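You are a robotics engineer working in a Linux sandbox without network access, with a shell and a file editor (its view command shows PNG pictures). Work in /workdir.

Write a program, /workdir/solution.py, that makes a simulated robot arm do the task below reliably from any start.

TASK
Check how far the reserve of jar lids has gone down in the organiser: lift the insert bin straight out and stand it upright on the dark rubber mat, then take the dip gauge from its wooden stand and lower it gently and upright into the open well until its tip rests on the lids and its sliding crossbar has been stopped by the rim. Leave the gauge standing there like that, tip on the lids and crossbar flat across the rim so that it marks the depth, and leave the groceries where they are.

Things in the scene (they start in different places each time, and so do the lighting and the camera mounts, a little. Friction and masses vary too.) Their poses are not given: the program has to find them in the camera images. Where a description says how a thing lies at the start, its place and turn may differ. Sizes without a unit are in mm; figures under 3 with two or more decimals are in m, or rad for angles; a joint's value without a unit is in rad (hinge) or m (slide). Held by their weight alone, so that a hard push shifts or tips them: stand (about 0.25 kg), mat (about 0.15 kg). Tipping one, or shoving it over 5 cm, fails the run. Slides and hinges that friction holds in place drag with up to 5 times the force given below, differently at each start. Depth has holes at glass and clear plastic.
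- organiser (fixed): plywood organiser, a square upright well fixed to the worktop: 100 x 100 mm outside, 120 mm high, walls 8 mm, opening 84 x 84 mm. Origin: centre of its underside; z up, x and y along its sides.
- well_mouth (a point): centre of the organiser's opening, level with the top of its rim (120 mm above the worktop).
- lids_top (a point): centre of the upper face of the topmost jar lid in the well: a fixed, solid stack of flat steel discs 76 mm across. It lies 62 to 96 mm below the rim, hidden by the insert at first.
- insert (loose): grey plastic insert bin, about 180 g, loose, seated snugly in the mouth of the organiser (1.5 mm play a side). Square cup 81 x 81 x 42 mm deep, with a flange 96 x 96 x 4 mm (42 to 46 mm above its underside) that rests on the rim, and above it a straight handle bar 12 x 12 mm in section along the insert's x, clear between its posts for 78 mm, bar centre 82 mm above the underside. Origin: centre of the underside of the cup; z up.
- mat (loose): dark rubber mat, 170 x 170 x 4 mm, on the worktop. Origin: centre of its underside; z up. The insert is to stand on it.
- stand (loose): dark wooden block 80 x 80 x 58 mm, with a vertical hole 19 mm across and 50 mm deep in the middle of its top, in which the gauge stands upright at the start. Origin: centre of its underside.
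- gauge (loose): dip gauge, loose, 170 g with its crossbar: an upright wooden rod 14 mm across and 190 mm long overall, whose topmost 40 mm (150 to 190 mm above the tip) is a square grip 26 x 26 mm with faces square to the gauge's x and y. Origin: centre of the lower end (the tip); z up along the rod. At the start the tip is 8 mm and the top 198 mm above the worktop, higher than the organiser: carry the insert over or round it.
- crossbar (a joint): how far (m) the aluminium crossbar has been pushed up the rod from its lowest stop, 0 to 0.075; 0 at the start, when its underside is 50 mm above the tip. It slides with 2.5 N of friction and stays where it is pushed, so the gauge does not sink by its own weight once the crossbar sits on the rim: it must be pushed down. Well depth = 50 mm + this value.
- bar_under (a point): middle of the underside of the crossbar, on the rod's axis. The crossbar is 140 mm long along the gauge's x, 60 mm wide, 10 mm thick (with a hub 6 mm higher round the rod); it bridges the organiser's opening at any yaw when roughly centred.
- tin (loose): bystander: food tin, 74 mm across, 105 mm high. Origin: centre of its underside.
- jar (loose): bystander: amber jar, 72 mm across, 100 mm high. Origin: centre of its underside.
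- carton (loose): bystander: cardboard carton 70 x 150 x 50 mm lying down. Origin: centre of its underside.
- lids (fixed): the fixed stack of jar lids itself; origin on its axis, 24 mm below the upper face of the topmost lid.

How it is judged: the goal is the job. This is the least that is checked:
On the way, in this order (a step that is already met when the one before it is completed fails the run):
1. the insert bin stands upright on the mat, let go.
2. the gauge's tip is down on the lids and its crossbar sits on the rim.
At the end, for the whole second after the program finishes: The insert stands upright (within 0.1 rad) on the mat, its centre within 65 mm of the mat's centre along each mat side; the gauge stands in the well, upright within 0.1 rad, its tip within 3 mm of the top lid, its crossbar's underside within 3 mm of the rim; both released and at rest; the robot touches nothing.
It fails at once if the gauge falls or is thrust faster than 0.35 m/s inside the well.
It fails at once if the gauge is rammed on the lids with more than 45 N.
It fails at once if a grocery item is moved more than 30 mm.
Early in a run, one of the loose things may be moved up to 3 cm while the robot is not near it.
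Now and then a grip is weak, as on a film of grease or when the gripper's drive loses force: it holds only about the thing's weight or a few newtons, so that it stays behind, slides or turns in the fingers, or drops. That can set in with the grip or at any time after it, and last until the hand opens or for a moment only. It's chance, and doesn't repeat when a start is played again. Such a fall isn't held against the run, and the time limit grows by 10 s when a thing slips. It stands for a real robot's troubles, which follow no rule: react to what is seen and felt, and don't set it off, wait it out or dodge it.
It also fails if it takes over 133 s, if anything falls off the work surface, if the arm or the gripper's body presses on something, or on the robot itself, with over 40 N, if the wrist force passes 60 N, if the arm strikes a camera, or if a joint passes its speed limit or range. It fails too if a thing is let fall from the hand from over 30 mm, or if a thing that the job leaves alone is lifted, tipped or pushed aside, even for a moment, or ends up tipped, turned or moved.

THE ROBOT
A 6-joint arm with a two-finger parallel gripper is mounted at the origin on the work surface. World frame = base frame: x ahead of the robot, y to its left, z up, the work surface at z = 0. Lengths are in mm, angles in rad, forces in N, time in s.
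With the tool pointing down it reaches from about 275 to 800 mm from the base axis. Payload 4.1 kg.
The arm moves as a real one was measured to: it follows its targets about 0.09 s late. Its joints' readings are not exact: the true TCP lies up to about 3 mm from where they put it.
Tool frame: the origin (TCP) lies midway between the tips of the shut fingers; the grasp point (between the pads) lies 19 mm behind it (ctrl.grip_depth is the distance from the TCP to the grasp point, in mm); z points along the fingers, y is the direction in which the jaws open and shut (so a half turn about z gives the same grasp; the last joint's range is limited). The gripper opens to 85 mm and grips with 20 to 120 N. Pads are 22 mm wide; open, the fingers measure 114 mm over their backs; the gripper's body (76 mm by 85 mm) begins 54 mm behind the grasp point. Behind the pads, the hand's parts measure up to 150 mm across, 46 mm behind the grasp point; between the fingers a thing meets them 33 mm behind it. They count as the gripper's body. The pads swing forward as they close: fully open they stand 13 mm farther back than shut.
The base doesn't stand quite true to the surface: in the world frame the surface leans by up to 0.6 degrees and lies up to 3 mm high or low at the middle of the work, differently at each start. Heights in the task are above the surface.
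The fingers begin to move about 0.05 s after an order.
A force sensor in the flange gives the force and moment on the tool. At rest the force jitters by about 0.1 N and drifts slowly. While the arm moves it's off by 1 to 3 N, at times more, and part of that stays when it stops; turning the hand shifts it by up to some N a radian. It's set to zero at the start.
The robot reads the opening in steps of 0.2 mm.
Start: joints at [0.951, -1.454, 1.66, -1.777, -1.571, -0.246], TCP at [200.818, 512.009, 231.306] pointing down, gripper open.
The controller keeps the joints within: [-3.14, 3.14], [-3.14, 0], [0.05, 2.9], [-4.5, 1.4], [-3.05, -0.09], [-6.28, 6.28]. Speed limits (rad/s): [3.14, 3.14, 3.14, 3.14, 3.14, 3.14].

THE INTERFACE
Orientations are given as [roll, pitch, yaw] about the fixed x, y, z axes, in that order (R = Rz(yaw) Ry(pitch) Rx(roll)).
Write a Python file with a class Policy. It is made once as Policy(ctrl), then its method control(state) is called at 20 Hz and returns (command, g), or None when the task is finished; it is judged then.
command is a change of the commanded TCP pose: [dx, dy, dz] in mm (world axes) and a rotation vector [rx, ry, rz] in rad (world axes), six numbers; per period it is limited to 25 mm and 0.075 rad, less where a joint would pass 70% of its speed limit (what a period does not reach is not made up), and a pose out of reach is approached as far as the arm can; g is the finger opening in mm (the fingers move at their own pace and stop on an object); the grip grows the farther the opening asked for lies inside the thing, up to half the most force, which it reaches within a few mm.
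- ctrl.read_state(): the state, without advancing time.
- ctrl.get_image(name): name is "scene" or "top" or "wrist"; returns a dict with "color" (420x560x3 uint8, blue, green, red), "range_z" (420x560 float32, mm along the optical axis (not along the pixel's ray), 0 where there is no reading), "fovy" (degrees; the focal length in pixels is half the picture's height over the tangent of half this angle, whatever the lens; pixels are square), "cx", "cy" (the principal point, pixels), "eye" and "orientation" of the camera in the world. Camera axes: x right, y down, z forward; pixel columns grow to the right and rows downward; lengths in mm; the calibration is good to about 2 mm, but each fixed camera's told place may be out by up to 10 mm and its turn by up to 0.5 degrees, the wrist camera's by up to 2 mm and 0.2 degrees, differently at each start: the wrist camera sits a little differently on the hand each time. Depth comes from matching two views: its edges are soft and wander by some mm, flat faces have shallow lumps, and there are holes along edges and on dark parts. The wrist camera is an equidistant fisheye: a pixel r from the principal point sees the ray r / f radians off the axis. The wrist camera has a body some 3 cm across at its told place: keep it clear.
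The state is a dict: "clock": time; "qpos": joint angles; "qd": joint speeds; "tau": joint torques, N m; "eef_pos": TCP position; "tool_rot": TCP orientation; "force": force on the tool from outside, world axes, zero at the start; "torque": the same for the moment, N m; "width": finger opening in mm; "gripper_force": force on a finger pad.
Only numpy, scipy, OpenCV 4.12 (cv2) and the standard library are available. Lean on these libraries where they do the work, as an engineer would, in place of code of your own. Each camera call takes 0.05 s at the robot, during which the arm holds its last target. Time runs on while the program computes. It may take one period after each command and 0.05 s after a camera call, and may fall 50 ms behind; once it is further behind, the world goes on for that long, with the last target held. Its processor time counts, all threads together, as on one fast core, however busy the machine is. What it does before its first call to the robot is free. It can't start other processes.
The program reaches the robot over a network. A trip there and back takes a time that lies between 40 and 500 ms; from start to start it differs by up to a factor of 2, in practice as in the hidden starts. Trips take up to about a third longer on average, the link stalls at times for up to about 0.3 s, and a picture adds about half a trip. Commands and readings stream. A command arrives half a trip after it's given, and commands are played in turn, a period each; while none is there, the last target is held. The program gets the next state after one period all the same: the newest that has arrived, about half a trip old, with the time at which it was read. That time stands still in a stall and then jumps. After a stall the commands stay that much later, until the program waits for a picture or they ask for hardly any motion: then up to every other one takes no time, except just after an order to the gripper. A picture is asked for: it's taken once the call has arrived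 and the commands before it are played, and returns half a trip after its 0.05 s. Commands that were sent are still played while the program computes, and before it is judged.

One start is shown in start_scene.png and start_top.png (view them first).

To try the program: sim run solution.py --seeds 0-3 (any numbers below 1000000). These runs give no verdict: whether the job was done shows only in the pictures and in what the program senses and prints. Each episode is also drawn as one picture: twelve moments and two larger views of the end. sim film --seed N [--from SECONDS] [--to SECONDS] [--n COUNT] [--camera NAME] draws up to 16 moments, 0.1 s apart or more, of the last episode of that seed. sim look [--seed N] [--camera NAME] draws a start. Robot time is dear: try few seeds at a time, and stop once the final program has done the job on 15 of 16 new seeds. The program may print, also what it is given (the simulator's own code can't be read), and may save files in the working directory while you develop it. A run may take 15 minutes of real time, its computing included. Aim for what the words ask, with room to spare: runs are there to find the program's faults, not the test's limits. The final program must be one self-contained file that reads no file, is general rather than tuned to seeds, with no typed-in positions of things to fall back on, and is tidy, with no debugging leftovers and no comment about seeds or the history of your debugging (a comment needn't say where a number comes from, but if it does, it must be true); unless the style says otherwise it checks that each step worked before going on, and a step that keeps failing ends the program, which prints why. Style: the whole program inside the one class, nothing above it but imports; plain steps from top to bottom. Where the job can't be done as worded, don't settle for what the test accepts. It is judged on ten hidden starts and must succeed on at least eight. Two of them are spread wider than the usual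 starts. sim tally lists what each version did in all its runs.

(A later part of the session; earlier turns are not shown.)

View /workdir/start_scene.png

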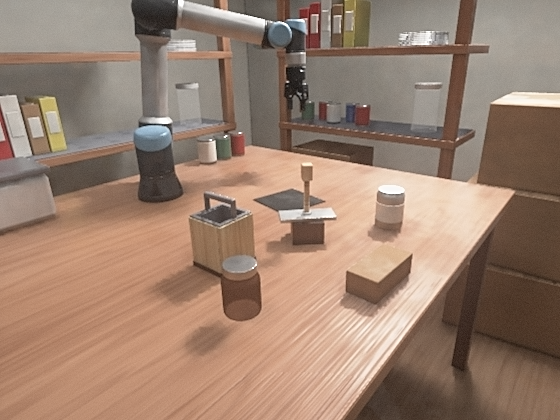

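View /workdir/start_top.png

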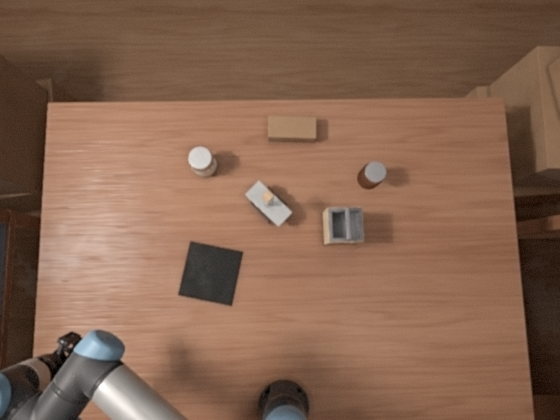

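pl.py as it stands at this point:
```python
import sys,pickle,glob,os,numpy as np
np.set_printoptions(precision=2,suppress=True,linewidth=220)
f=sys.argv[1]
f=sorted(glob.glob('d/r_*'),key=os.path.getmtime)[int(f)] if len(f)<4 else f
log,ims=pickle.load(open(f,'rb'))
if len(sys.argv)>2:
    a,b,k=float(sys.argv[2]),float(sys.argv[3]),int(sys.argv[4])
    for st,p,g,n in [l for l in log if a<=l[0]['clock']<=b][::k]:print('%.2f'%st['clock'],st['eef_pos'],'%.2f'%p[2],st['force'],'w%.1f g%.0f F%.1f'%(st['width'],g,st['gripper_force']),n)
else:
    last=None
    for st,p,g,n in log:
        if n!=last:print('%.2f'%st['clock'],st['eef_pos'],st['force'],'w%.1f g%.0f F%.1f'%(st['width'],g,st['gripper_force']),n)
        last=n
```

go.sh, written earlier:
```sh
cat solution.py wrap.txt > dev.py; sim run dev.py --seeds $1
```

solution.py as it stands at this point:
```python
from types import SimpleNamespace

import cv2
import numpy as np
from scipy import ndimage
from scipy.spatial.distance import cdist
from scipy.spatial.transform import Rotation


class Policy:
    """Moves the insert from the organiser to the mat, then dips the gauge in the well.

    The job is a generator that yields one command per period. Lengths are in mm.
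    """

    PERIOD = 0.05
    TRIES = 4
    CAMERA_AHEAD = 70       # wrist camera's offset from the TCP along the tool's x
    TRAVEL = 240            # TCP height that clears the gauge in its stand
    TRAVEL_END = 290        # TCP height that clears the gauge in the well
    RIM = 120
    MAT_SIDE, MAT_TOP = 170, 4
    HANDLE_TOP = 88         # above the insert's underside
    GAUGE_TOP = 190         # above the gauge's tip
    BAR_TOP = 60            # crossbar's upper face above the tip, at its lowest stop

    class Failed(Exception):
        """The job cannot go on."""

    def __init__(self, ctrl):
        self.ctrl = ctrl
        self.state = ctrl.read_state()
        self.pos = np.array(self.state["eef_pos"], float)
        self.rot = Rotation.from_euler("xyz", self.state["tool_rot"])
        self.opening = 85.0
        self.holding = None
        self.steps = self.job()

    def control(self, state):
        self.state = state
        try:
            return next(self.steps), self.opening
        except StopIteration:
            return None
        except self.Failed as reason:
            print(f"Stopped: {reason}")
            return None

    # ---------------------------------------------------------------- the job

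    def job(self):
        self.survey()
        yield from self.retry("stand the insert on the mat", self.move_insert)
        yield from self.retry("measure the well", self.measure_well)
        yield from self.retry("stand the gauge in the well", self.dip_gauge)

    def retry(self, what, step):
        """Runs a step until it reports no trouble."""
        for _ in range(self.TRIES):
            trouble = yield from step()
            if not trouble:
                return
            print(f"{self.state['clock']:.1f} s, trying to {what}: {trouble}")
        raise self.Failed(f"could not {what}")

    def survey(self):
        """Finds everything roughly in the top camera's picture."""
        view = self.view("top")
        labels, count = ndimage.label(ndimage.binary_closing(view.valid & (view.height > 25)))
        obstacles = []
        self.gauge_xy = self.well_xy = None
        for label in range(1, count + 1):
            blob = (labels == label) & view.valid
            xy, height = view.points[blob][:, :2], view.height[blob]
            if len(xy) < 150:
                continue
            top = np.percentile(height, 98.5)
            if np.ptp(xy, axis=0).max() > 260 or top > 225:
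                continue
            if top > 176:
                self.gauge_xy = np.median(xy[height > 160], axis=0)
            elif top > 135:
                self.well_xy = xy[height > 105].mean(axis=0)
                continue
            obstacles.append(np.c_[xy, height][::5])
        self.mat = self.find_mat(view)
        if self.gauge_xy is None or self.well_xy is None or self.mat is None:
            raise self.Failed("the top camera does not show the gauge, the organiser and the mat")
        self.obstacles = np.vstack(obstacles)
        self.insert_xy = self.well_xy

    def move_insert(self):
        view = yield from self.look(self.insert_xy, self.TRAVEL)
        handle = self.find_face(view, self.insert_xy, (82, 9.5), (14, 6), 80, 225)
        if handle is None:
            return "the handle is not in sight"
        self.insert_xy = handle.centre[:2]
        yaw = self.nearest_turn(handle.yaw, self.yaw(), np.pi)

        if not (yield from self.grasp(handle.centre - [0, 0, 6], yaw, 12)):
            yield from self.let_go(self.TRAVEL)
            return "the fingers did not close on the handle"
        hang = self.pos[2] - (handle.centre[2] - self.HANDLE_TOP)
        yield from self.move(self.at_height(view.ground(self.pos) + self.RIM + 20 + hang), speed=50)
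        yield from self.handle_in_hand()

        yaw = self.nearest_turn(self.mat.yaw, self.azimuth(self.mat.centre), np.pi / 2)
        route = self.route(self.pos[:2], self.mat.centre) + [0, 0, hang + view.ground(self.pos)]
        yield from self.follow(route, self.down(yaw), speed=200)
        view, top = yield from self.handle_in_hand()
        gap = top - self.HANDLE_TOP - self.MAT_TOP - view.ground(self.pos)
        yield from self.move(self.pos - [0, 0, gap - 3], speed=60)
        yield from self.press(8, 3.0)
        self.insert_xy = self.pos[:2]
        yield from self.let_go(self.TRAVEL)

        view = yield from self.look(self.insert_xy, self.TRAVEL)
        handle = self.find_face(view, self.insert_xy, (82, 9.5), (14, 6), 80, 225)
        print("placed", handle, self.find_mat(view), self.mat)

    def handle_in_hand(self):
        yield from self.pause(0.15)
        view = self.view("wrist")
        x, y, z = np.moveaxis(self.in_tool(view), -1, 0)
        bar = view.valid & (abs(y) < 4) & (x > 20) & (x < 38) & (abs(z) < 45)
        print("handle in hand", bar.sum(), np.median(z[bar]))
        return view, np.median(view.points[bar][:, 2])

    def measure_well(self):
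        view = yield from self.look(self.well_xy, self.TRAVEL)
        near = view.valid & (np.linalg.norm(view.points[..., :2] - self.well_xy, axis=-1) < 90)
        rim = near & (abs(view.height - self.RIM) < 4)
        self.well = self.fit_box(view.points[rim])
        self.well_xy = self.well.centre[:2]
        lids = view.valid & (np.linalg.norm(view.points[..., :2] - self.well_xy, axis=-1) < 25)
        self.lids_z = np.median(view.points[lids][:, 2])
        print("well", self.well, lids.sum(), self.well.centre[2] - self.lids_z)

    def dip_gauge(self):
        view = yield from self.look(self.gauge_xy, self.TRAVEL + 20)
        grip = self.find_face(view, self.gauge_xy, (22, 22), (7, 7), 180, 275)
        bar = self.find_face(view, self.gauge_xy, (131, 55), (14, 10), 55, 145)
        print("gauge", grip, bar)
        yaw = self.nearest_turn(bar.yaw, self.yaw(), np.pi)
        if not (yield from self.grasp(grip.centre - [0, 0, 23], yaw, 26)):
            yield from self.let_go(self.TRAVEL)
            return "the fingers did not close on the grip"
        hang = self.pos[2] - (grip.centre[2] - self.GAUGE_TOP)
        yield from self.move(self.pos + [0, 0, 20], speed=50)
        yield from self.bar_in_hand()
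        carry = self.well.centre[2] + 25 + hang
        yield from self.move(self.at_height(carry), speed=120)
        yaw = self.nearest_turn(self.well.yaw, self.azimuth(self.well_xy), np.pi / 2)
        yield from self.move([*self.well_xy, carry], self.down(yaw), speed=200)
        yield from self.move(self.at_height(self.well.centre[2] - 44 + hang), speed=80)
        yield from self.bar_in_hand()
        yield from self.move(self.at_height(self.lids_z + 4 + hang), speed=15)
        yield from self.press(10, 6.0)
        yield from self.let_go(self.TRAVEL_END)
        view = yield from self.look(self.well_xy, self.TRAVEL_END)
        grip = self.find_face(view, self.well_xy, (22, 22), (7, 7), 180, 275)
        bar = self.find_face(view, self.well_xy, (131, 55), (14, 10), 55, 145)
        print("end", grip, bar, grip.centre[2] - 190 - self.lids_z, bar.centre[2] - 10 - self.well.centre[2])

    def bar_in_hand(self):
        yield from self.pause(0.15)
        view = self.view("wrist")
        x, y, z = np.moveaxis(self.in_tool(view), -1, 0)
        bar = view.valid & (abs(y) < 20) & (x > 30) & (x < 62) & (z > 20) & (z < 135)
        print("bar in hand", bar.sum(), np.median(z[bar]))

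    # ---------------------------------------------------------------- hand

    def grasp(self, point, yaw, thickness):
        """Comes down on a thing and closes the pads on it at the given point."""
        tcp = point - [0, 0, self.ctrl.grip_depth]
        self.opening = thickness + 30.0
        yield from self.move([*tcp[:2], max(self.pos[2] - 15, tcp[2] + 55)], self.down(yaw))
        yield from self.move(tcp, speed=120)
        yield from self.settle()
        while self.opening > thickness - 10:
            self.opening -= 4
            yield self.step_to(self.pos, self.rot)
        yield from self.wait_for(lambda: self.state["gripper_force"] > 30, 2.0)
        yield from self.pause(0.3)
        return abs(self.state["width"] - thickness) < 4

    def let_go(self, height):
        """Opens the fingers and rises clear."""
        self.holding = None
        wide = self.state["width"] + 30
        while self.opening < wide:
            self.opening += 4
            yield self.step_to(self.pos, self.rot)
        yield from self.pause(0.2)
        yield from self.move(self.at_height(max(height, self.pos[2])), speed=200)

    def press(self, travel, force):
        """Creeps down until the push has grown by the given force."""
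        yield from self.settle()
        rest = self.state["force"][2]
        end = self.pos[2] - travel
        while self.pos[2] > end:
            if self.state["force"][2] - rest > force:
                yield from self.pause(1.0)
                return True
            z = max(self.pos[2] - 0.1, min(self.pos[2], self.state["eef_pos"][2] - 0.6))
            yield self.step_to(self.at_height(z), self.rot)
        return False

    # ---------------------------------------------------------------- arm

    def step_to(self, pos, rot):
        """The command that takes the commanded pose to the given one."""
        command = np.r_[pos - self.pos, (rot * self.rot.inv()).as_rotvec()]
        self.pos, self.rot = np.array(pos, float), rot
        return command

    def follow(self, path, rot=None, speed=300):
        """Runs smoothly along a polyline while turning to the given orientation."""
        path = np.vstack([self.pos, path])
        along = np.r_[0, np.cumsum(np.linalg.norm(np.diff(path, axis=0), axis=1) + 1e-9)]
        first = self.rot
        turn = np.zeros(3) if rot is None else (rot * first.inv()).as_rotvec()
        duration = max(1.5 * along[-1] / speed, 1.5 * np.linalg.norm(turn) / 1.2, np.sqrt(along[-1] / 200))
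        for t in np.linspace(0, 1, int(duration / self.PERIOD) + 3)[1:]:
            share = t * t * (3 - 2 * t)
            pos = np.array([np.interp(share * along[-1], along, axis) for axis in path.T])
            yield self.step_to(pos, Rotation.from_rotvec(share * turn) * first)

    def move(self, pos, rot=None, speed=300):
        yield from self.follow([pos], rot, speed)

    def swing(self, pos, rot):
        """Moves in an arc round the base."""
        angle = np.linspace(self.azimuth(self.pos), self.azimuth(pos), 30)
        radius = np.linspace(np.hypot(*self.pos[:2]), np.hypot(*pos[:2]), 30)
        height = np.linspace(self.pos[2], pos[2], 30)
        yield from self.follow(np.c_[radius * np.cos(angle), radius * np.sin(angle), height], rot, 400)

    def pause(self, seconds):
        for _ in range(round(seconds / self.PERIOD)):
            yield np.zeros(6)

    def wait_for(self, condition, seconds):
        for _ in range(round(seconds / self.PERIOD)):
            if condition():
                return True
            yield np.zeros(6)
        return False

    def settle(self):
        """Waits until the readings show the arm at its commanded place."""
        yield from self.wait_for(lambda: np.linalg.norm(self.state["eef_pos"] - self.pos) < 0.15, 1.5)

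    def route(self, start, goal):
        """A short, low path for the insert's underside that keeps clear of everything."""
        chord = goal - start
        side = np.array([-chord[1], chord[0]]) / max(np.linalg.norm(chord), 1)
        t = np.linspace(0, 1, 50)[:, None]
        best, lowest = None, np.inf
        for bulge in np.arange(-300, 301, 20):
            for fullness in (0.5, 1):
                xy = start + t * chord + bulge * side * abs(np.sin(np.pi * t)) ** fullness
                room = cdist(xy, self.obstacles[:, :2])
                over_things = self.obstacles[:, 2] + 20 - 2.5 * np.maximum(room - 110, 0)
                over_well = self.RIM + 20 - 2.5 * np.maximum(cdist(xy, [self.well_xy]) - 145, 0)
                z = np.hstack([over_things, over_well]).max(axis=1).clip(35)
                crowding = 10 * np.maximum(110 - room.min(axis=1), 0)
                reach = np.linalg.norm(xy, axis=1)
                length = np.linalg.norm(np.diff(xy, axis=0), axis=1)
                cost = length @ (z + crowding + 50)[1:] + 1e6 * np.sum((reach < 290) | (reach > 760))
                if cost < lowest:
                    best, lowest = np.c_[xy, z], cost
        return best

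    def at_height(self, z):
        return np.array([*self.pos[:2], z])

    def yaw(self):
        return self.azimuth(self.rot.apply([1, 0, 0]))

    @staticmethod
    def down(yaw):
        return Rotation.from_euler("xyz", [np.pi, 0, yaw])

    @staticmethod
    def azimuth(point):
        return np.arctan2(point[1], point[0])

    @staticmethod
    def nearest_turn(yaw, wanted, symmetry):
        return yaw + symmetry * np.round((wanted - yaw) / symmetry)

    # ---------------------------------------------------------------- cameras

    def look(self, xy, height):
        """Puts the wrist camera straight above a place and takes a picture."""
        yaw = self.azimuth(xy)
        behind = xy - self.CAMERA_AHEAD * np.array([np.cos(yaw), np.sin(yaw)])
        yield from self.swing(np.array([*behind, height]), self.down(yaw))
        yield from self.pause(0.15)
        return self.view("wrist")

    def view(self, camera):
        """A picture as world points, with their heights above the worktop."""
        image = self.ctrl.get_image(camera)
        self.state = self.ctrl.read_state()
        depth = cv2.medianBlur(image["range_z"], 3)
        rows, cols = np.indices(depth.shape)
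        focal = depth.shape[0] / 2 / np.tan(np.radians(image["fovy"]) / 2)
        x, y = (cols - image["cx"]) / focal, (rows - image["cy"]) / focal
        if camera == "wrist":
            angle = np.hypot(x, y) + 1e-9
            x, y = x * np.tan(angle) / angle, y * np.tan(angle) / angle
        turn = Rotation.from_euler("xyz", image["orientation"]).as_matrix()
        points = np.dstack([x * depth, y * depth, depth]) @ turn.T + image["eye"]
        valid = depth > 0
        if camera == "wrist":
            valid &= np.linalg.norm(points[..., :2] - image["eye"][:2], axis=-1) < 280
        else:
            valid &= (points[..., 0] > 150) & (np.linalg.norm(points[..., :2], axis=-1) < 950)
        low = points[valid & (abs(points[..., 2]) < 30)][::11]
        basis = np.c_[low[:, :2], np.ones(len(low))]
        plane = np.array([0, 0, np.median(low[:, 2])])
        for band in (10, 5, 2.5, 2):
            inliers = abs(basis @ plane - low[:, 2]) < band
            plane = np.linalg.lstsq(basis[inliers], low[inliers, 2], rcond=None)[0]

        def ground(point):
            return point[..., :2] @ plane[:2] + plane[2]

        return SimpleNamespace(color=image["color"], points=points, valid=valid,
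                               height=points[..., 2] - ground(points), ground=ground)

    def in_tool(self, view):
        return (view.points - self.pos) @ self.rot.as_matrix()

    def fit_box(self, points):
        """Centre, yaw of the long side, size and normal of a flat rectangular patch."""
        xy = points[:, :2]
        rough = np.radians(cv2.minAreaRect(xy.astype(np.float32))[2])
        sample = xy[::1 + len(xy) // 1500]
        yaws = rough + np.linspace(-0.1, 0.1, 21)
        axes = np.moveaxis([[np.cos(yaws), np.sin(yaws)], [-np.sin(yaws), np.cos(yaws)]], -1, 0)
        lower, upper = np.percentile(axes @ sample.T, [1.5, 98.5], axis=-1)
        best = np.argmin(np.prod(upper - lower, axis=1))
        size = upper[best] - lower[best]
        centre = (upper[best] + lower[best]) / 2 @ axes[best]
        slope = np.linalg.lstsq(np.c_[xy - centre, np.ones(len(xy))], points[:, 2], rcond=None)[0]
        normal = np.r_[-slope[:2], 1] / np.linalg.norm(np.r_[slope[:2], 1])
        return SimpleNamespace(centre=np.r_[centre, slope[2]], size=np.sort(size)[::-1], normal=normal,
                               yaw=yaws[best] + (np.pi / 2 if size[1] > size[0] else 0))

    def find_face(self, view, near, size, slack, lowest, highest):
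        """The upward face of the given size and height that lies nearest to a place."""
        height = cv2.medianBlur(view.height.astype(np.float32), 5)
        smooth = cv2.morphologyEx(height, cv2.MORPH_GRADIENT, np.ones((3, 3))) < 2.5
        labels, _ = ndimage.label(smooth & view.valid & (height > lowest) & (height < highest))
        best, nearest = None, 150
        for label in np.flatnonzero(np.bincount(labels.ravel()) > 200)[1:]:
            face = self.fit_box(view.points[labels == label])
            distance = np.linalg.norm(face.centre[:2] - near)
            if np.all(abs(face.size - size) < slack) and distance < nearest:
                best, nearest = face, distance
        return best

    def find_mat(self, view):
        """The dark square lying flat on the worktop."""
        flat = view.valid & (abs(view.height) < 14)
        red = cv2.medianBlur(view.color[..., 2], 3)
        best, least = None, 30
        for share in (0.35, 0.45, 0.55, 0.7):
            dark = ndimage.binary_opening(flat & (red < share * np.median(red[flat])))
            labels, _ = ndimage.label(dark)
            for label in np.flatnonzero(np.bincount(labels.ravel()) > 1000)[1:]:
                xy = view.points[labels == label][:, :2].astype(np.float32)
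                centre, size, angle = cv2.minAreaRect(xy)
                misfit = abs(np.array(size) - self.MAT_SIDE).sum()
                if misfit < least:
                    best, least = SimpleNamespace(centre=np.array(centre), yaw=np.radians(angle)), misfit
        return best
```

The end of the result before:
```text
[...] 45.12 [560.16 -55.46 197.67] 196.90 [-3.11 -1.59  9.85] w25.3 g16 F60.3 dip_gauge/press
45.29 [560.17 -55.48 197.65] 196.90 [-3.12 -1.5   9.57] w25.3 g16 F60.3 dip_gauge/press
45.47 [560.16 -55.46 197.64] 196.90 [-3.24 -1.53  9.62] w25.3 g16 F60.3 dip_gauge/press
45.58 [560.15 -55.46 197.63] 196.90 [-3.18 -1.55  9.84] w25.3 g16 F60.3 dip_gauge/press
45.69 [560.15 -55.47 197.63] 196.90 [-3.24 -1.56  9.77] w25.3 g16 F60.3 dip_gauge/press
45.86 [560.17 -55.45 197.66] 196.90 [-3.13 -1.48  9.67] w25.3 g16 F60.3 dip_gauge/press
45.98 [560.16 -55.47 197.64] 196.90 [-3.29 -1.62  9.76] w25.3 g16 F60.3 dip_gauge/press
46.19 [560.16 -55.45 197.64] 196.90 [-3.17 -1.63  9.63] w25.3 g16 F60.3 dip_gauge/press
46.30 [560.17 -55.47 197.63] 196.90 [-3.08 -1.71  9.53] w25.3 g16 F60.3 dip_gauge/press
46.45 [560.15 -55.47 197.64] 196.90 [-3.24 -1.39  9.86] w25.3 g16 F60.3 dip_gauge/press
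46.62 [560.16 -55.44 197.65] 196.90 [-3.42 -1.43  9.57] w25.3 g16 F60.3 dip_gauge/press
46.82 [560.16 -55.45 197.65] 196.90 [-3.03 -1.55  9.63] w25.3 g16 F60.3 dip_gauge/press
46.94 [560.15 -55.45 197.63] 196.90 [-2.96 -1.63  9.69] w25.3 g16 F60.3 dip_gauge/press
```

```bash
cd /workdir; python3 - <<'E'
s=open('solution.py').read()
head='''from types import SimpleNamespace

import cv2
import numpy as np
from scipy import ndimage
from scipy.spatial.distance import cdist
from scipy.spatial.transform import Rotation


class Policy:
    """Moves the insert from the organiser to the mat, then dips the gauge in the well.

    The job is a generator that yields one command per period. Lengths are in mm.
    """

    PERIOD = 0.05
    TRIES = 4
    CAMERA_AHEAD = 70       # wrist camera's offset from the TCP along the tool's x
    TRAVEL = 240            # TCP height that clears the gauge in its stand
    TRAVEL_HIGH = 285       # TCP height that clears the gauge in the well
    RIM = 120
    MAT_SIDE, MAT_TOP = 170, 4
    HANDLE_TOP = 88         # above the insert's underside
    GAUGE_TOP = 190         # above the gauge's tip
    BAR_THICKNESS = 10

    # Upper faces as the wrist camera's depth shows them: size, its slack, range of heights.
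    HANDLE = (82, 9.5), (14, 6), (70, 225)
    GRIP = (22, 22), (7, 7), (170, 275)
    CROSSBAR = (131, 55), (14, 10), (50, 150)

    # Boxes in the tool frame where the camera sees the upper face of a held thing.
    HELD_HANDLE = (22, -4, -45), (38, 4, 10)
    HELD_CROSSBAR = (25, -20, 25), (60, 20, 140)

    class Trouble(Exception):
        """A step did not work."""

    def __init__(self, ctrl):
        self.ctrl = ctrl
        self.state = ctrl.read_state()
        self.pos = np.array(self.state["eef_pos"], float)
        self.rot = Rotation.from_euler("xyz", self.state["tool_rot"])
        self.opening = 85.0
        self.held_width = None
        self.steps = self.job()

    def control(self, state):
        self.state = state
        try:
            if self.held_width is not None:
                self.target_xy = state["eef_pos"][:2]
                if state["width"] < self.held_width - 4:
                    return self.steps.throw(self.Trouble("it slipped out of the fingers")), self.opening
            return next(self.steps), self.opening
        except StopIteration:
            return None
        except self.Trouble as reason:
            print(f"Stopped: {reason}")
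            return None

    # ---------------------------------------------------------------- the job

    def job(self):
        yield from self.retry("find the things", self.survey, self.TRAVEL)
        self.target_xy = self.well_xy
        yield from self.retry("stand the insert on the mat", self.move_insert, self.TRAVEL)
        yield from self.retry("measure the well", self.measure_well, self.TRAVEL)
        self.target_xy = self.gauge_xy
        yield from self.retry("stand the gauge in the well", self.dip_gauge, self.TRAVEL_HIGH)

    def retry(self, what, step, clear_height):
        """Runs a step until it works, backing off with an open hand in between."""
        for _ in range(self.TRIES):
            try:
                return (yield from step())
            except self.Trouble as reason:
                print(f"At {self.state['clock']:.0f} s, trying to {what}: {reason}")
            yield from self.let_go(clear_height)
        raise self.Trouble(f"could not {what} in {self.TRIES} tries")

    def survey(self):
        """Finds everything roughly in the top camera's picture."""
        view = yield from self.view("top")
        robot = ndimage.binary_dilation(view.valid & (view.height > 230), iterations=8)
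        seen = view.valid & ~robot
        gauges, wells = [], []
        for blob in self.blobs(ndimage.binary_closing(seen & (view.height > 113)), 30):
            xy, height = view.points[blob & seen][:, :2], view.height[blob & seen]
            if np.sum(height > 178) > 10:
                gauges.append(xy[height > 165])
            elif len(xy) > 150 and np.ptp(xy, axis=0).max() < 180:
                wells.append(xy)
        self.mat = self.find_mat(view)
        if not gauges or not wells or self.mat is None:
            raise self.Trouble("the top camera does not show the gauge, the organiser and the mat")
        self.gauge_xy = np.median(max(gauges, key=len), axis=0)
        self.well_xy = max(wells, key=len).mean(axis=0)
        things = seen & (view.height > 25) & (self.distance(view, self.well_xy) > 100)
        self.obstacles = np.c_[view.points[things][:, :2], view.height[things]][::5]

    def move_insert(self):
        view, handle = yield from self.look_at_insert()
        if self.on_mat(view, handle):
            return

        # Take the handle and lift the insert straight up.
        ground = view.ground(handle.centre)
        route = self.route(handle.centre[:2], self.mat.centre)
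        yield from self.grasp(handle.centre, handle, depth=11, thickness=12)
        hang = self.pos[2] - handle.centre[2] + self.HANDLE_TOP
        yield from self.test_lift(handle, self.HELD_HANDLE)
        yield from self.move(self.at_height(max(self.pos[2], ground + route[0, 2] + hang)), speed=80)

        # Carry it round the other things and centre it on the mat.
        yaw = self.nearest_turn(self.mat.yaw, self.azimuth(self.mat.centre), np.pi / 2)
        route[:, 2] += view.ground(route) + hang
        yield from self.follow(route[1:], self.down(yaw), speed=250)
        view = yield from self.view("wrist")
        yield from self.move(self.pos + self.mat_offset(view))

        # Set it down and check.
        view = yield from self.view("wrist")
        underside = self.held_face(view, self.HELD_HANDLE).z - self.HANDLE_TOP
        yield from self.lower_to_contact(underside - self.MAT_TOP - view.ground(self.pos), speed=60)
        yield from self.let_go(self.TRAVEL)
        if not self.on_mat(*(yield from self.look_at_insert())):
            raise self.Trouble("it does not stand on the middle of the mat")

    def look_at_insert(self):
        view = yield from self.look(self.target_xy, self.TRAVEL)
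        handle = self.find_face(view, self.target_xy, *self.HANDLE)
        if handle is None:
            raise self.Trouble("no upright insert is in sight")
        self.target_xy = handle.centre[:2]
        self.mat = self.find_mat(view) or self.mat
        return view, handle

    def on_mat(self, view, handle):
        offset = Rotation.from_euler("z", -self.mat.yaw).apply([*(handle.centre[:2] - self.mat.centre), 0])
        underside = handle.centre[2] - self.HANDLE_TOP - view.ground(handle.centre)
        return abs(offset).max() < 35 and abs(underside - self.MAT_TOP) < 3

    def measure_well(self):
        view = yield from self.look(self.well_xy, self.TRAVEL)
        rim = view.valid & (self.distance(view, self.well_xy) < 95) & (abs(view.height - self.RIM) < 4)
        if rim.sum() < 500:
            raise self.Trouble("the rim is not in sight")
        self.well = self.fit_box(view.points[rim])
        self.well_xy = self.well.centre[:2]
        depth = self.well.centre[2] - view.points[..., 2]
        lids = view.valid & (self.distance(view, self.well_xy) < 25) & (depth > 55) & (depth < 103)
        if abs(self.well.size - 98).max() > 10 or lids.sum() < 100:
            raise self.Trouble("the open well and its lids are not in sight")
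        self.lids_z = np.median(view.points[lids][:, 2])

    def dip_gauge(self):
        grip, bar = yield from self.look_at_gauge()
        rim_z = self.well.centre[2]

        # Take the grip and bring the tip over the well.
        yield from self.grasp(grip.centre, bar, depth=24, thickness=26)
        bar_over_tip = bar.centre[2] - (grip.centre[2] - self.GAUGE_TOP)
        hang = self.pos[2] - grip.centre[2] + self.GAUGE_TOP
        yield from self.test_lift(bar, self.HELD_CROSSBAR)
        if np.linalg.norm(bar.centre[:2] - self.well_xy) > 40:
            yield from self.move(self.at_height(rim_z + 40 + hang), speed=200)
        yaw = self.nearest_turn(self.well.yaw, self.yaw(), np.pi / 2)
        yield from self.move([*self.well_xy, self.pos[2]], self.down(yaw), speed=300)

        # Lower it until the crossbar is just above the rim.
        held = self.held_face((yield from self.view("wrist")), self.HELD_CROSSBAR)
        yield from self.move(self.pos - [0, 0, held.z - self.BAR_THICKNESS - rim_z - 4], speed=100)
        held = self.held_face((yield from self.view("wrist")), self.HELD_CROSSBAR)
        if held.z - self.BAR_THICKNESS - rim_z < 1.5:
            raise self.Trouble("it slid down in the fingers onto the rim")

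        # Push the rod through the crossbar until the tip meets the lids, and check.
        yield from self.lower_to_contact(held.z - bar_over_tip - self.lids_z, speed=18)
        yield from self.let_go(self.TRAVEL_HIGH)
        grip, bar = yield from self.look_at_gauge()
        tip_z, under_z = grip.centre[2] - self.GAUGE_TOP, bar.centre[2] - self.BAR_THICKNESS
        lean = np.linalg.norm(grip.centre[:2] - bar.centre[:2]) / (grip.centre[2] - bar.centre[2])
        print("end", tip_z - self.lids_z, under_z - rim_z, lean, bar.centre[:2] - self.well_xy)
        if tip_z - self.lids_z > 1.8 or abs(under_z - rim_z) > 2 or lean > 0.06:
            raise self.Trouble(f"the tip is {tip_z - self.lids_z:.1f} mm above the lids, "
                               f"the crossbar {under_z - rim_z:.1f} mm above the rim, lean {lean:.2f} rad")
        print(f"Done: the gauge marks a depth of {under_z - tip_z:.0f} mm")

    def look_at_gauge(self):
        view = yield from self.look(self.target_xy, self.TRAVEL_HIGH)
        grip = self.find_face(view, self.target_xy, *self.GRIP)
        bar = self.find_face(view, self.target_xy, *self.CROSSBAR)
        if grip is not None:
            self.target_xy = grip.centre[:2]
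        if grip is None or bar is None:
            raise self.Trouble("no upright gauge is in sight")
        return grip, bar

    # ---------------------------------------------------------------- hand

    def grasp(self, top, face, depth, thickness):
        """Closes the pads across a thing, the given depth below its top and square to a face of it."""
        yaw = self.nearest_turn(face.yaw, self.yaw(), np.pi)
        pitch = np.arcsin(face.normal[:2] @ [np.cos(yaw), np.sin(yaw)])
        rot = self.down(yaw, pitch if abs(pitch) > 0.06 else 0)
        inward, across = rot.apply([0, 0, 1]), rot.apply([0, 1, 0])
        tcp = top + inward * (depth + self.ctrl.grip_depth)
        self.opening = thickness + 30.0
        yield from self.move(top - inward * max(20, self.pos[2] - top[2] - 30), rot)
        yield from self.move(tcp, speed=120)
        yield from self.settle()
        free = self.state["force"]
        yield from self.set_opening(thickness - 10)
        yield from self.wait_for(lambda: self.state["gripper_force"] > 35, 2.0)
        yield from self.pause(0.25)
        if abs(self.state["width"] - thickness) > 4 or self.state["gripper_force"] < 25:
            raise self.Trouble("the fingers did not get a firm grip")
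        self.held_width = self.state["width"]
        for _ in range(3):
            sideways = (self.state["force"] - free) @ across
            if abs(sideways) < 4:
                break
            yield from self.move(self.pos + across * np.clip(sideways / 12, -1.2, 1.2))
            yield from self.pause(0.8)

    def test_lift(self, face, window):
        """Lifts the thing a little; sets it back if the given face of it has not come along."""
        lift = 18
        yield from self.move(self.pos + [0, 0, lift], speed=50)
        risen = self.held_face((yield from self.view("wrist")), window).z - face.centre[2]
        print("risen", risen)
        if risen < lift - 3:
            yield from self.move(self.pos - [0, 0, max(risen - 1.5, 0)], speed=30)
            raise self.Trouble(f"it slid {lift - risen:.0f} mm in the fingers")

    def lower_to_contact(self, gap, speed):
        """Closes most of a measured gap, then creeps down until the contact is felt.

        The command never runs far ahead of the reported position, which bounds the force
        however late the readings are.
        """
        end = self.pos[2] - gap - 4
        yield from self.move(self.pos - [0, 0, max(gap - 3.5, 0)], speed=speed)
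        yield from self.settle()
        rest = self.state["force"][2]
        give = self.state["eef_pos"][2] - self.pos[2]
        for _ in range(round(12 / self.PERIOD)):
            push, z = self.state["force"][2] - rest, self.state["eef_pos"][2]
            if push > 5:
                print("contact", z - give - end - 4, rest)
                yield self.step_to(self.at_height(z - give), self.rot)
                return
            if self.pos[2] < end:
                print("no contact")
                return
            limit = z - give - 0.6 - max(push, 0) / 12
            yield self.step_to(self.at_height(np.clip(limit, self.pos[2] - 0.1, self.pos[2])), self.rot)

    def let_go(self, height):
        """Opens the fingers and rises clear."""
        self.held_width = None
        yield from self.set_opening(min(self.state["width"] + 30, 85))
        yield from self.pause(0.2)
        yield from self.move(self.at_height(max(height, self.pos[2])), speed=200)

    def set_opening(self, opening):
        for self.opening in np.linspace(self.opening, opening, 11)[1:]:
            yield np.zeros(6)

'''
i=s.index("    # ---------------------------------------------------------------- arm")
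t=s[i:]
a=t.index("    def settle"); b=t.index("    def route")
t=t[:a]+'''    def settle(self):
        """Waits until the readings show the arm at rest near its commanded place."""
        mark = self.state
        for _ in range(round(2.5 / self.PERIOD)):
            here = self.state["eef_pos"]
            if np.linalg.norm(here - self.pos) > 2.5 or np.linalg.norm(here - mark["eef_pos"]) > 0.08:
                mark = self.state
            elif self.state["clock"] - mark["clock"] > 0.24:
                return
            yield np.zeros(6)

'''+t[b:]
t=t.replace('''    def down(yaw):
        return Rotation.from_euler("xyz", [np.pi, 0, yaw])''','''    def down(yaw, pitch=0):
        return Rotation.from_euler("xyz", [np.pi, pitch, yaw])''')
t=t.replace('''        behind = xy - self.CAMERA_AHEAD * np.array([np.cos(yaw), np.sin(yaw)])
        yield from self.swing(np.array([*behind, height]), self.down(yaw))
        yield from self.pause(0.15)
        return self.view("wrist")
''','''        radius = np.clip(np.linalg.norm(xy) - self.CAMERA_AHEAD, 295, 740)
        yield from self.swing([radius * np.cos(yaw), radius * np.sin(yaw), height], self.down(yaw))
        return (yield from self.view("wrist"))
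''').replace('''        image = self.ctrl.get_image(camera)
''','''        yield from self.pause(0.15)
        image = self.ctrl.get_image(camera)
''').replace("self.RIM + 20 - 2.5","self.RIM + 25 - 2.5")
t=t.replace('''    def in_tool(self, view):
        return (view.points - self.pos) @ self.rot.as_matrix()
''','''    @staticmethod
    def distance(view, xy):
        return np.linalg.norm(view.points[..., :2] - xy, axis=-1)

    @staticmethod
    def blobs(mask, fewest):
        labels, _ = ndimage.label(mask)
        return [labels == label for label in np.flatnonzero(np.bincount(labels.ravel()) > fewest) if label]

    def in_tool(self, points):
        return (points - self.pos) @ self.rot.as_matrix()

    def held_face(self, view, window):
        """Height of the held thing's upper face where it crosses the tool's axis."""
        points = self.in_tool(view.points[view.valid])
        points = points[np.all((points > window[0]) & (points < window[1]), axis=1)]
        if len(points) < 100:
            raise self.Trouble("it is not seen in the hand")
        return SimpleNamespace(z=self.pos[2] + self.rot.apply([0, 0, np.median(points[:, 2])])[2])

    def mat_offset(self, view):
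        """The way to the mat's centre, from the three edges that show past the held insert."""
        red = view.color[..., 2]
        flat = view.valid & (abs(view.height) < 8)
        raised = ndimage.median_filter(view.height > self.MAT_TOP / 2, 5)
        dark = ndimage.binary_opening(flat & raised & (red < 0.7 * np.median(red[flat])))
        points = self.in_tool(view.points[dark & (self.distance(view, self.pos[:2]) < 170)])
        if len(points) > 500:
            (_, left, _), (front, right, _) = np.percentile(points, [0.5, 99.5], axis=0)
            offset = np.array([front - self.MAT_SIDE / 2, (left + right) / 2, 0])
            print("mat offset", offset, right - left)
            if abs(right - left - self.MAT_SIDE) < 15 and np.linalg.norm(offset) < 55:
                return self.rot.apply(offset)
        return np.zeros(3)
''')
t=t.replace("def find_face(self, view, near, size, slack, lowest, highest)","def find_face(self, view, near, size, slack, heights)")
t=t.replace('''        labels, _ = ndimage.label(smooth & view.valid & (height > lowest) & (height < highest))
        best, nearest = None, 150
        for label in np.flatnonzero(np.bincount(labels.ravel()) > 200)[1:]:
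            face = self.fit_box(view.points[labels == label])
''','''        best, nearest = None, 150
        for blob in self.blobs(smooth & view.valid & (height > heights[0]) & (height < heights[1]), 200):
            face = self.fit_box(view.points[blob])
''').replace('''            labels, _ = ndimage.label(dark)
            for label in np.flatnonzero(np.bincount(labels.ravel()) > 1000)[1:]:
                xy = view.points[labels == label][:, :2].astype(np.float32)
                centre, size, angle = cv2.minAreaRect(xy)
''','''            for blob in self.blobs(dark, 1000):
                centre, size, angle = cv2.minAreaRect(view.points[blob][:, :2].astype(np.float32))
''').replace("ndimage.median_filter(view.height > self.MAT_TOP / 2, 5)","cv2.medianBlur(view.height.astype(np.float32), 5) > self.MAT_TOP / 2")
open('solution.py','w').write(head+t)
E
sed -i "s/names\[2:\]/names[2:]/" wrap.txt; sh go.sh 1-3
```

```text
seed 1: ran (54.05 s, 0.16 s of it while the program computed)
  peaks (forces smoothed over 0.04 s; joint_speed as a share of its limit): {'wrist_N': 11.48, 'joint_speed': 0.31}
  printed:
    risen 17.406701852733022
    mat offset [31.92 22.65  0.  ] 166.9788615587303
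    contact -0.29556900650328544 -1.6231331146284003
    risen 17.30082408552306
    contact -1.145249816455788 2.546141775827043
    end -0.21476802430683506 1.058734662297411 0.0060301771987640584 [-0.45  1.21]
    Done: the gauge marks a depth of 81 mm
    /workdir/d/r_21383262729.pkl
seed 2: ran (64.2 s, 0.12 s of it while the program computed)
  peaks (forces smoothed over 0.04 s; joint_speed as a share of its limit): {'wrist_N': 21.98, 'joint_speed': 0.35}
  printed:
    risen 17.891112100195386
    mat offset [10.29  2.43  0.  ] 168.24765733388347
    contact 0.6204341733993033 -1.9860959658754473
    At 34 s, trying to stand the gauge in the well: the fingers did not get a firm grip
    risen 18.204457609907024
    contact -0.4689184955207679 9.2231787565624
    end 0.15526153365360074 0.8782404604222194 0.010289912851247814 [0.53 1.07]
    Done: the gauge marks a depth of 74 mm
    /workdir/d/r_21383263138.pkl
seed 3: ran (54.49 s, 0.12 s of it while the program computed)
  peaks (forces smoothed over 0.04 s; joint_speed as a share of its limit): {'wrist_N': 14.0, 'joint_speed': 0.36}
  printed:
    risen 17.799282444897386
    mat offset [20.84 -4.56  0.  ] 167.38440852369206
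    contact 0.06116300490761262 -2.37566958847127
    risen 17.849650467537543
    contact -0.7901437015174793 2.4186098170201693
    end -0.5905031799177323 0.9572166805185134 0.006898996131436699 [0.73 0.93]
    Done: the gauge marks a depth of 64 mm
    /workdir/d/r_21383263051.pkl
seed 1 drawn, picture: /workdir/pics/film_10_1.png
seed 2 drawn, picture: /workdir/pics/film_10_2.png
seed 3 drawn, picture: /workdir/pics/film_10_3.png
3 run
```

View /workdir/pics/film_10_1.png

```bash
cd /workdir; python3 pl.py d/r_21383263138.pkl; python3 pl.py d/r_21383263138.pkl 30.5 35 3
```

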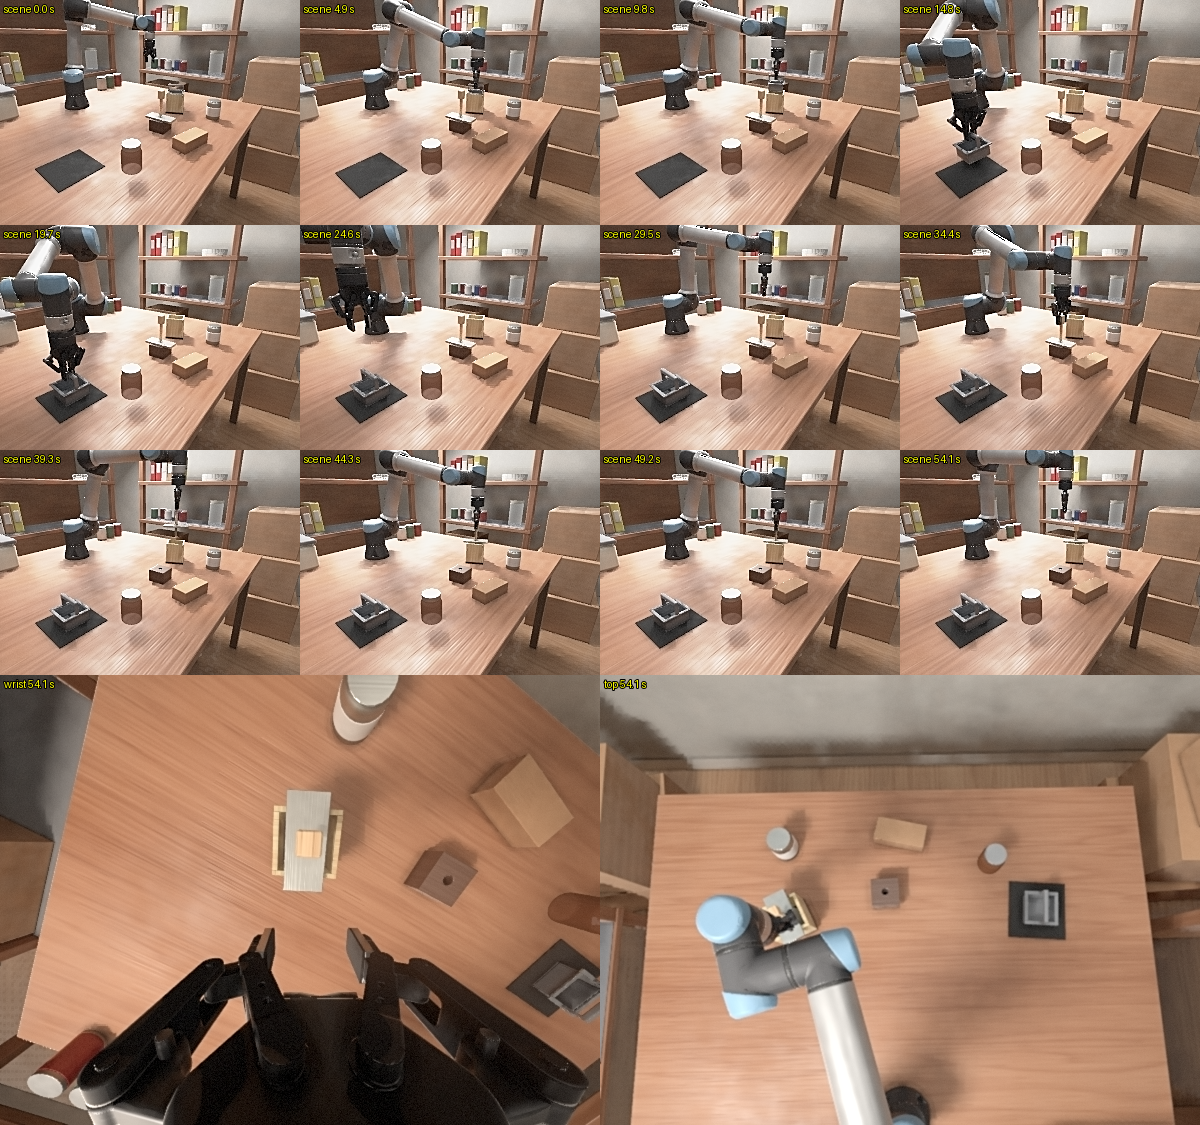

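```text
0.00 [200.8  512.01 231.29] [0. 0. 0.] w85.3 g85 F0.0 survey/view/pause
0.00 [200.8  512.01 231.29] [0. 0. 0.] w85.3 g85 F0.0 move_insert/look_at_insert/look/swing/follow
3.37 [501.    68.59 238.41] [-0.84 -1.42  0.16] w85.0 g85 F0.0 move_insert/look_at_insert/look/view/pause
3.58 [500.91  12.69 239.16] [-0.6  -0.94  0.59] w85.0 g42 F0.0 move_insert/grasp/move/follow
6.24 [559.62 -55.57 190.13] [-1.41 -1.36  0.12] w42.0 g42 F0.0 move_insert/grasp/settle
7.29 [559.55 -55.54 135.54] [-1.87 -0.74  0.45] w42.0 g38 F0.0 move_insert/grasp/set_opening
7.83 [559.57 -55.56 135.57] [-1.82 -0.5   0.29] w42.0 g2 F0.0 move_insert/grasp/wait_for
8.27 [559.6  -55.56 135.62] [-1.54 -1.18  1.16] w11.2 g2 F49.9 move_insert/grasp/pause
8.50 [559.61 -55.56 135.64] [-1.63 -0.77  1.23] w11.1 g2 F58.4 move_insert/test_lift/move/follow
9.12 [559.52 -55.52 135.73] [-1.51 -0.51 -0.65] w11.1 g2 F58.3 move_insert/test_lift/view/pause
9.25 [559.4  -55.52 138.17] [-1.44 -0.96 -2.54] w11.1 g2 F58.3 move_insert/move/follow
11.04 [559.43 -55.5  170.28] [-1.7  -0.91 -2.17] w11.1 g2 F58.3 move_insert/follow
13.32 [461.36 137.87  93.04] [ 0.51 -0.04 -1.96] w11.1 g2 F58.4 move_insert/view/pause
13.44 [450.77 159.02  93.26] [-0.16  0.05 -2.  ] w11.1 g2 F58.4 move_insert/move/follow
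14.50 [425.69 208.38  93.55] [-0.   -0.53 -2.33] w11.1 g2 F58.4 move_insert/view/pause
14.75 [425.7  208.37  93.56] [ 0.39 -0.49 -2.27] w11.1 g2 F58.4 move_insert/lower_to_contact/move/follow
16.27 [431.61 217.18  87.76] [ 0.26 -1.01 -1.64] w11.1 g2 F58.4 move_insert/lower_to_contact/settle
17.27 [431.55 217.16  66.4 ] [-0.19 -0.94 -1.99] w11.1 g2 F58.4 move_insert/lower_to_contact
20.80 [431.56 217.15  63.52] [-2.98 -1.45  3.27] w11.1 g6 F58.9 move_insert/let_go/set_opening
21.36 [431.58 217.11  63.46] [-5.15 -2.09  6.8 ] w11.1 g41 F59.5 move_insert/let_go/pause
21.57 [431.64 217.18  63.63] [ 0.06 -0.03 -0.33] w16.2 g41 F0.0 move_insert/let_go/move/follow
22.97 [431.78 217.22 175.97] [-0.94 -0.26 -0.75] w41.0 g41 F0.0 move_insert/look_at_insert/look/swing/follow
23.98 [408.35 205.45 240.  ] [-0.55 -1.02 -0.36] w41.0 g41 F0.0 move_insert/look_at_insert/look/view/pause
24.12 [395.27 198.86 240.04] [ 0.47 -0.4  -0.36] w41.0 g41 F0.0 measure_well/look/swing/follow
26.14 [448.96  78.92 240.06] [-1.82 -0.31 -0.28] w41.0 g41 F0.0 measure_well/look/view/pause
26.31 [470.64  30.99 240.01] [-1.65 -1.66 -0.89] w41.0 g41 F0.0 dip_gauge/look_at_gauge/look/swing/follow
28.23 [ 486.34 -131.19  257.99] [-0.64 -0.99  0.16] w41.0 g41 F0.0 dip_gauge/look_at_gauge/look/view/pause
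28.36 [ 479.29 -165.53  265.54] [-1.42 -1.41  1.12] w41.0 g56 F0.0 dip_gauge/grasp/move/follow
31.65 [ 502.78 -291.4   216.47] [-0.34 -1.37  1.24] w55.9 g56 F0.0 dip_gauge/grasp/settle
32.82 [ 502.75 -291.4   152.81] [-1.59 -1.58  0.16] w55.9 g52 F0.0 dip_gauge/grasp/set_opening
33.40 [ 502.72 -291.38  152.79] [-1.68 -1.44  0.37] w55.9 g16 F0.0 dip_gauge/grasp/wait_for
33.89 [ 502.8  -291.45  152.94] [-2.15 -0.96  2.13] w25.3 g16 F58.6 dip_gauge/grasp/pause
34.13 [ 502.76 -291.41  152.87] [-1.09 -1.83  0.56] w25.7 g20 F24.3 let_go/set_opening
34.64 [ 502.77 -291.41  152.86] [-1.32 -1.73  0.52] w25.8 g56 F19.1 let_go/pause
34.84 [ 502.76 -291.39  152.85] [-1.42 -1.58  0.17] w27.7 g56 F0.0 let_go/move/follow
35.89 [ 502.76 -291.41  202.69] [-0.5  -1.35 -0.31] w55.6 g56 F0.0 dip_gauge/look_at_gauge/look/swing/follow
37.12 [ 473.3  -274.35  285.  ] [-0.22 -0.38  0.17] w55.6 g56 F0.0 dip_gauge/look_at_gauge/look/view/pause
37.26 [ 463.2  -268.49  285.04] [-0.52 -0.34  0.02] w55.6 g56 F0.0 dip_gauge/grasp/move/follow
40.60 [ 502.52 -290.55  212.81] [-0.72 -0.9  -0.07] w55.9 g56 F0.0 dip_gauge/grasp/settle
41.67 [ 502.47 -290.52  152.85] [-0.6  -0.81 -0.18] w55.9 g52 F0.0 dip_gauge/grasp/set_opening
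42.14 [ 502.48 -290.51  152.85] [-0.96 -1.1  -0.13] w55.9 g16 F0.0 dip_gauge/grasp/wait_for
42.74 [ 502.51 -290.56  152.99] [-0.91 -0.78  1.61] w25.3 g16 F58.7 dip_gauge/grasp/pause
42.91 [ 502.51 -290.55  152.97] [-0.98 -0.73  1.79] w25.3 g16 F58.7 dip_gauge/test_lift/move/follow
43.55 [ 502.51 -290.53  153.02] [-0.71 -1.04  0.44] w25.3 g16 F58.7 dip_gauge/test_lift/view/pause
43.73 [ 502.38 -290.4   156.04] [-0.73 -0.54 -1.69] w25.3 g16 F58.9 dip_gauge/move/follow
47.02 [ 532.03 -169.45  305.65] [ 0.27 -1.26 -1.8 ] w25.3 g16 F58.9 dip_gauge/view/pause
47.16 [ 541.1  -131.95  305.59] [-1.11  0.03 -3.22] w25.3 g16 F58.9 dip_gauge/move/follow
49.37 [559.58 -55.34 253.36] [ 0.32 -0.35 -1.94] w25.3 g16 F58.9 dip_gauge/view/pause
49.52 [559.54 -55.35 240.01] [ 0.48 -0.08 -1.33] w25.3 g16 F58.9 dip_gauge/lower_to_contact/move/follow
52.49 [559.78 -55.37 200.4 ] [-2.58  0.22  9.66] w25.3 g16 F60.3 dip_gauge/lower_to_contact/settle
53.35 [559.77 -55.36 195.97] [-2.77  0.21  9.22] w25.3 g16 F60.3 dip_gauge/lower_to_contact
58.54 [559.86 -55.38 191.97] [-5.25  1.23 16.75] w25.3 g20 F61.2 dip_gauge/let_go/set_opening
58.96 [559.96 -55.39 191.91] [-6.35  1.35 21.  ] w25.3 g55 F61.7 dip_gauge/let_go/pause
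59.20 [559.84 -55.36 192.03] [-2.04  0.65  8.12] w25.3 g55 F60.2 dip_gauge/let_go/move/follow
60.03 [559.48 -55.33 202.69] [ 0.26  0.27 -1.59] w55.3 g55 F0.0 dip_gauge/look_at_gauge/look/swing/follow
61.62 [516.31 -51.09 285.03] [-0.02 -0.87 -0.08] w55.3 g55 F0.0 dip_gauge/look_at_gauge/look/view/pause
61.81 [505.73 -50.03 285.04] [-1.34 -0.36 -0.23] w55.3 g55 F0.0 
30.52 [ 485.74 -278.64  264.67] 237.95 [-1.78 -0.89 -0.27] w55.9 g56 F0.0 dip_gauge/grasp/move/follow
30.63 [ 492.04 -283.36  261.05] 223.32 [-1.66 -1.41 -0.03] w55.9 g56 F0.0 dip_gauge/grasp/move/follow
30.95 [ 502.42 -291.18  255.06] 206.73 [-0.85 -1.47 -0.11] w55.9 g56 F0.0 dip_gauge/grasp/move/follow
31.10 [ 502.7  -291.37  253.52] 189.86 [-0.75 -0.99  0.04] w55.9 g56 F0.0 dip_gauge/grasp/move/follow
31.11 [ 502.7  -291.36  253.48] 174.39 [-0.62 -1.23  0.06] w55.9 g56 F0.0 dip_gauge/grasp/move/follow
31.26 [ 502.78 -291.43  250.27] 162.01 [-0.42 -0.82  0.14] w55.9 g56 F0.0 dip_gauge/grasp/move/follow
31.53 [ 502.78 -291.42  228.81] 154.39 [-1.09 -0.69 -0.01] w55.9 g56 F0.0 dip_gauge/grasp/move/follow
31.65 [ 502.78 -291.4   216.47] 152.79 [-0.34 -1.37  1.24] w55.9 g56 F0.0 dip_gauge/grasp/settle
31.74 [ 502.76 -291.42  206.21] 152.79 [-0.02 -1.25  0.36] w55.9 g56 F0.0 dip_gauge/grasp/settle
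31.97 [ 502.74 -291.38  181.45] 152.79 [-1.66 -0.71 -0.59] w55.9 g56 F0.0 dip_gauge/grasp/settle
32.13 [ 502.71 -291.38  166.13] 152.79 [-1.   -1.01 -0.3 ] w55.9 g56 F0.0 dip_gauge/grasp/settle
32.22 [ 502.7  -291.35  160.24] 152.79 [-0.85 -0.75  0.11] w55.9 g56 F0.0 dip_gauge/grasp/settle
32.37 [ 502.69 -291.36  153.84] 152.79 [-0.35 -0.94 -0.22] w55.9 g56 F0.0 dip_gauge/grasp/settle
32.54 [ 502.72 -291.38  152.77] 152.79 [-1.53 -1.22  0.26] w55.9 g56 F0.0 dip_gauge/grasp/settle
32.73 [ 502.73 -291.41  152.79] 152.79 [-1.61 -1.4   0.28] w55.9 g56 F0.0 dip_gauge/grasp/settle
32.82 [ 502.75 -291.4   152.81] 152.79 [-1.59 -1.58  0.16] w55.9 g52 F0.0 dip_gauge/grasp/set_opening
33.02 [ 502.73 -291.38  152.79] 152.79 [-1.71 -1.42  0.22] w55.9 g40 F0.0 dip_gauge/grasp/set_opening
33.18 [ 502.74 -291.39  152.81] 152.79 [-1.68 -1.08  0.39] w55.9 g28 F0.0 dip_gauge/grasp/set_opening
33.35 [ 502.74 -291.38  152.81] 152.79 [-1.45 -1.58  0.29] w55.9 g16 F0.0 dip_gauge/grasp/set_opening
33.46 [ 502.73 -291.38  152.79] 152.79 [-1.6  -1.15  0.36] w55.9 g16 F0.0 dip_gauge/grasp/wait_for
33.58 [ 502.74 -291.39  152.81] 152.79 [-1.82 -1.17  0.26] w46.8 g16 F0.0 dip_gauge/grasp/wait_for
33.77 [ 502.73 -291.4   152.81] 152.79 [-1.47 -1.4   0.74] w30.8 g16 F0.0 dip_gauge/grasp/wait_for
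33.94 [ 502.78 -291.44  152.96] 152.79 [-1.49 -1.52  1.88] w25.3 g16 F58.7 dip_gauge/grasp/pause
34.08 [ 502.79 -291.42  152.95] 152.79 [-1.37 -1.25  1.76] w25.3 g16 F59.1 dip_gauge/grasp/pause
34.18 [ 502.78 -291.41  152.85] 152.79 [-1.33 -1.63  0.5 ] w25.8 g28 F19.8 let_go/set_opening
34.33 [ 502.78 -291.42  152.87] 152.79 [-1.07 -1.62  0.56] w25.8 g40 F19.1 let_go/set_opening
34.47 [ 502.78 -291.42  152.88] 152.79 [-1.   -1.52  0.57] w25.8 g52 F19.1 let_go/set_opening
34.69 [ 502.78 -291.42  152.88] 152.79 [-1.03 -1.57  0.4 ] w25.8 g56 F19.1 let_go/pause
34.84 [ 502.76 -291.39  152.85] 153.66 [-1.42 -1.58  0.17] w27.7 g56 F0.0 let_go/move/follow
34.95 [ 502.73 -291.4   152.81] 165.35 [-1.31 -1.5   0.05] w34.3 g56 F0.0 let_go/move/follow
```

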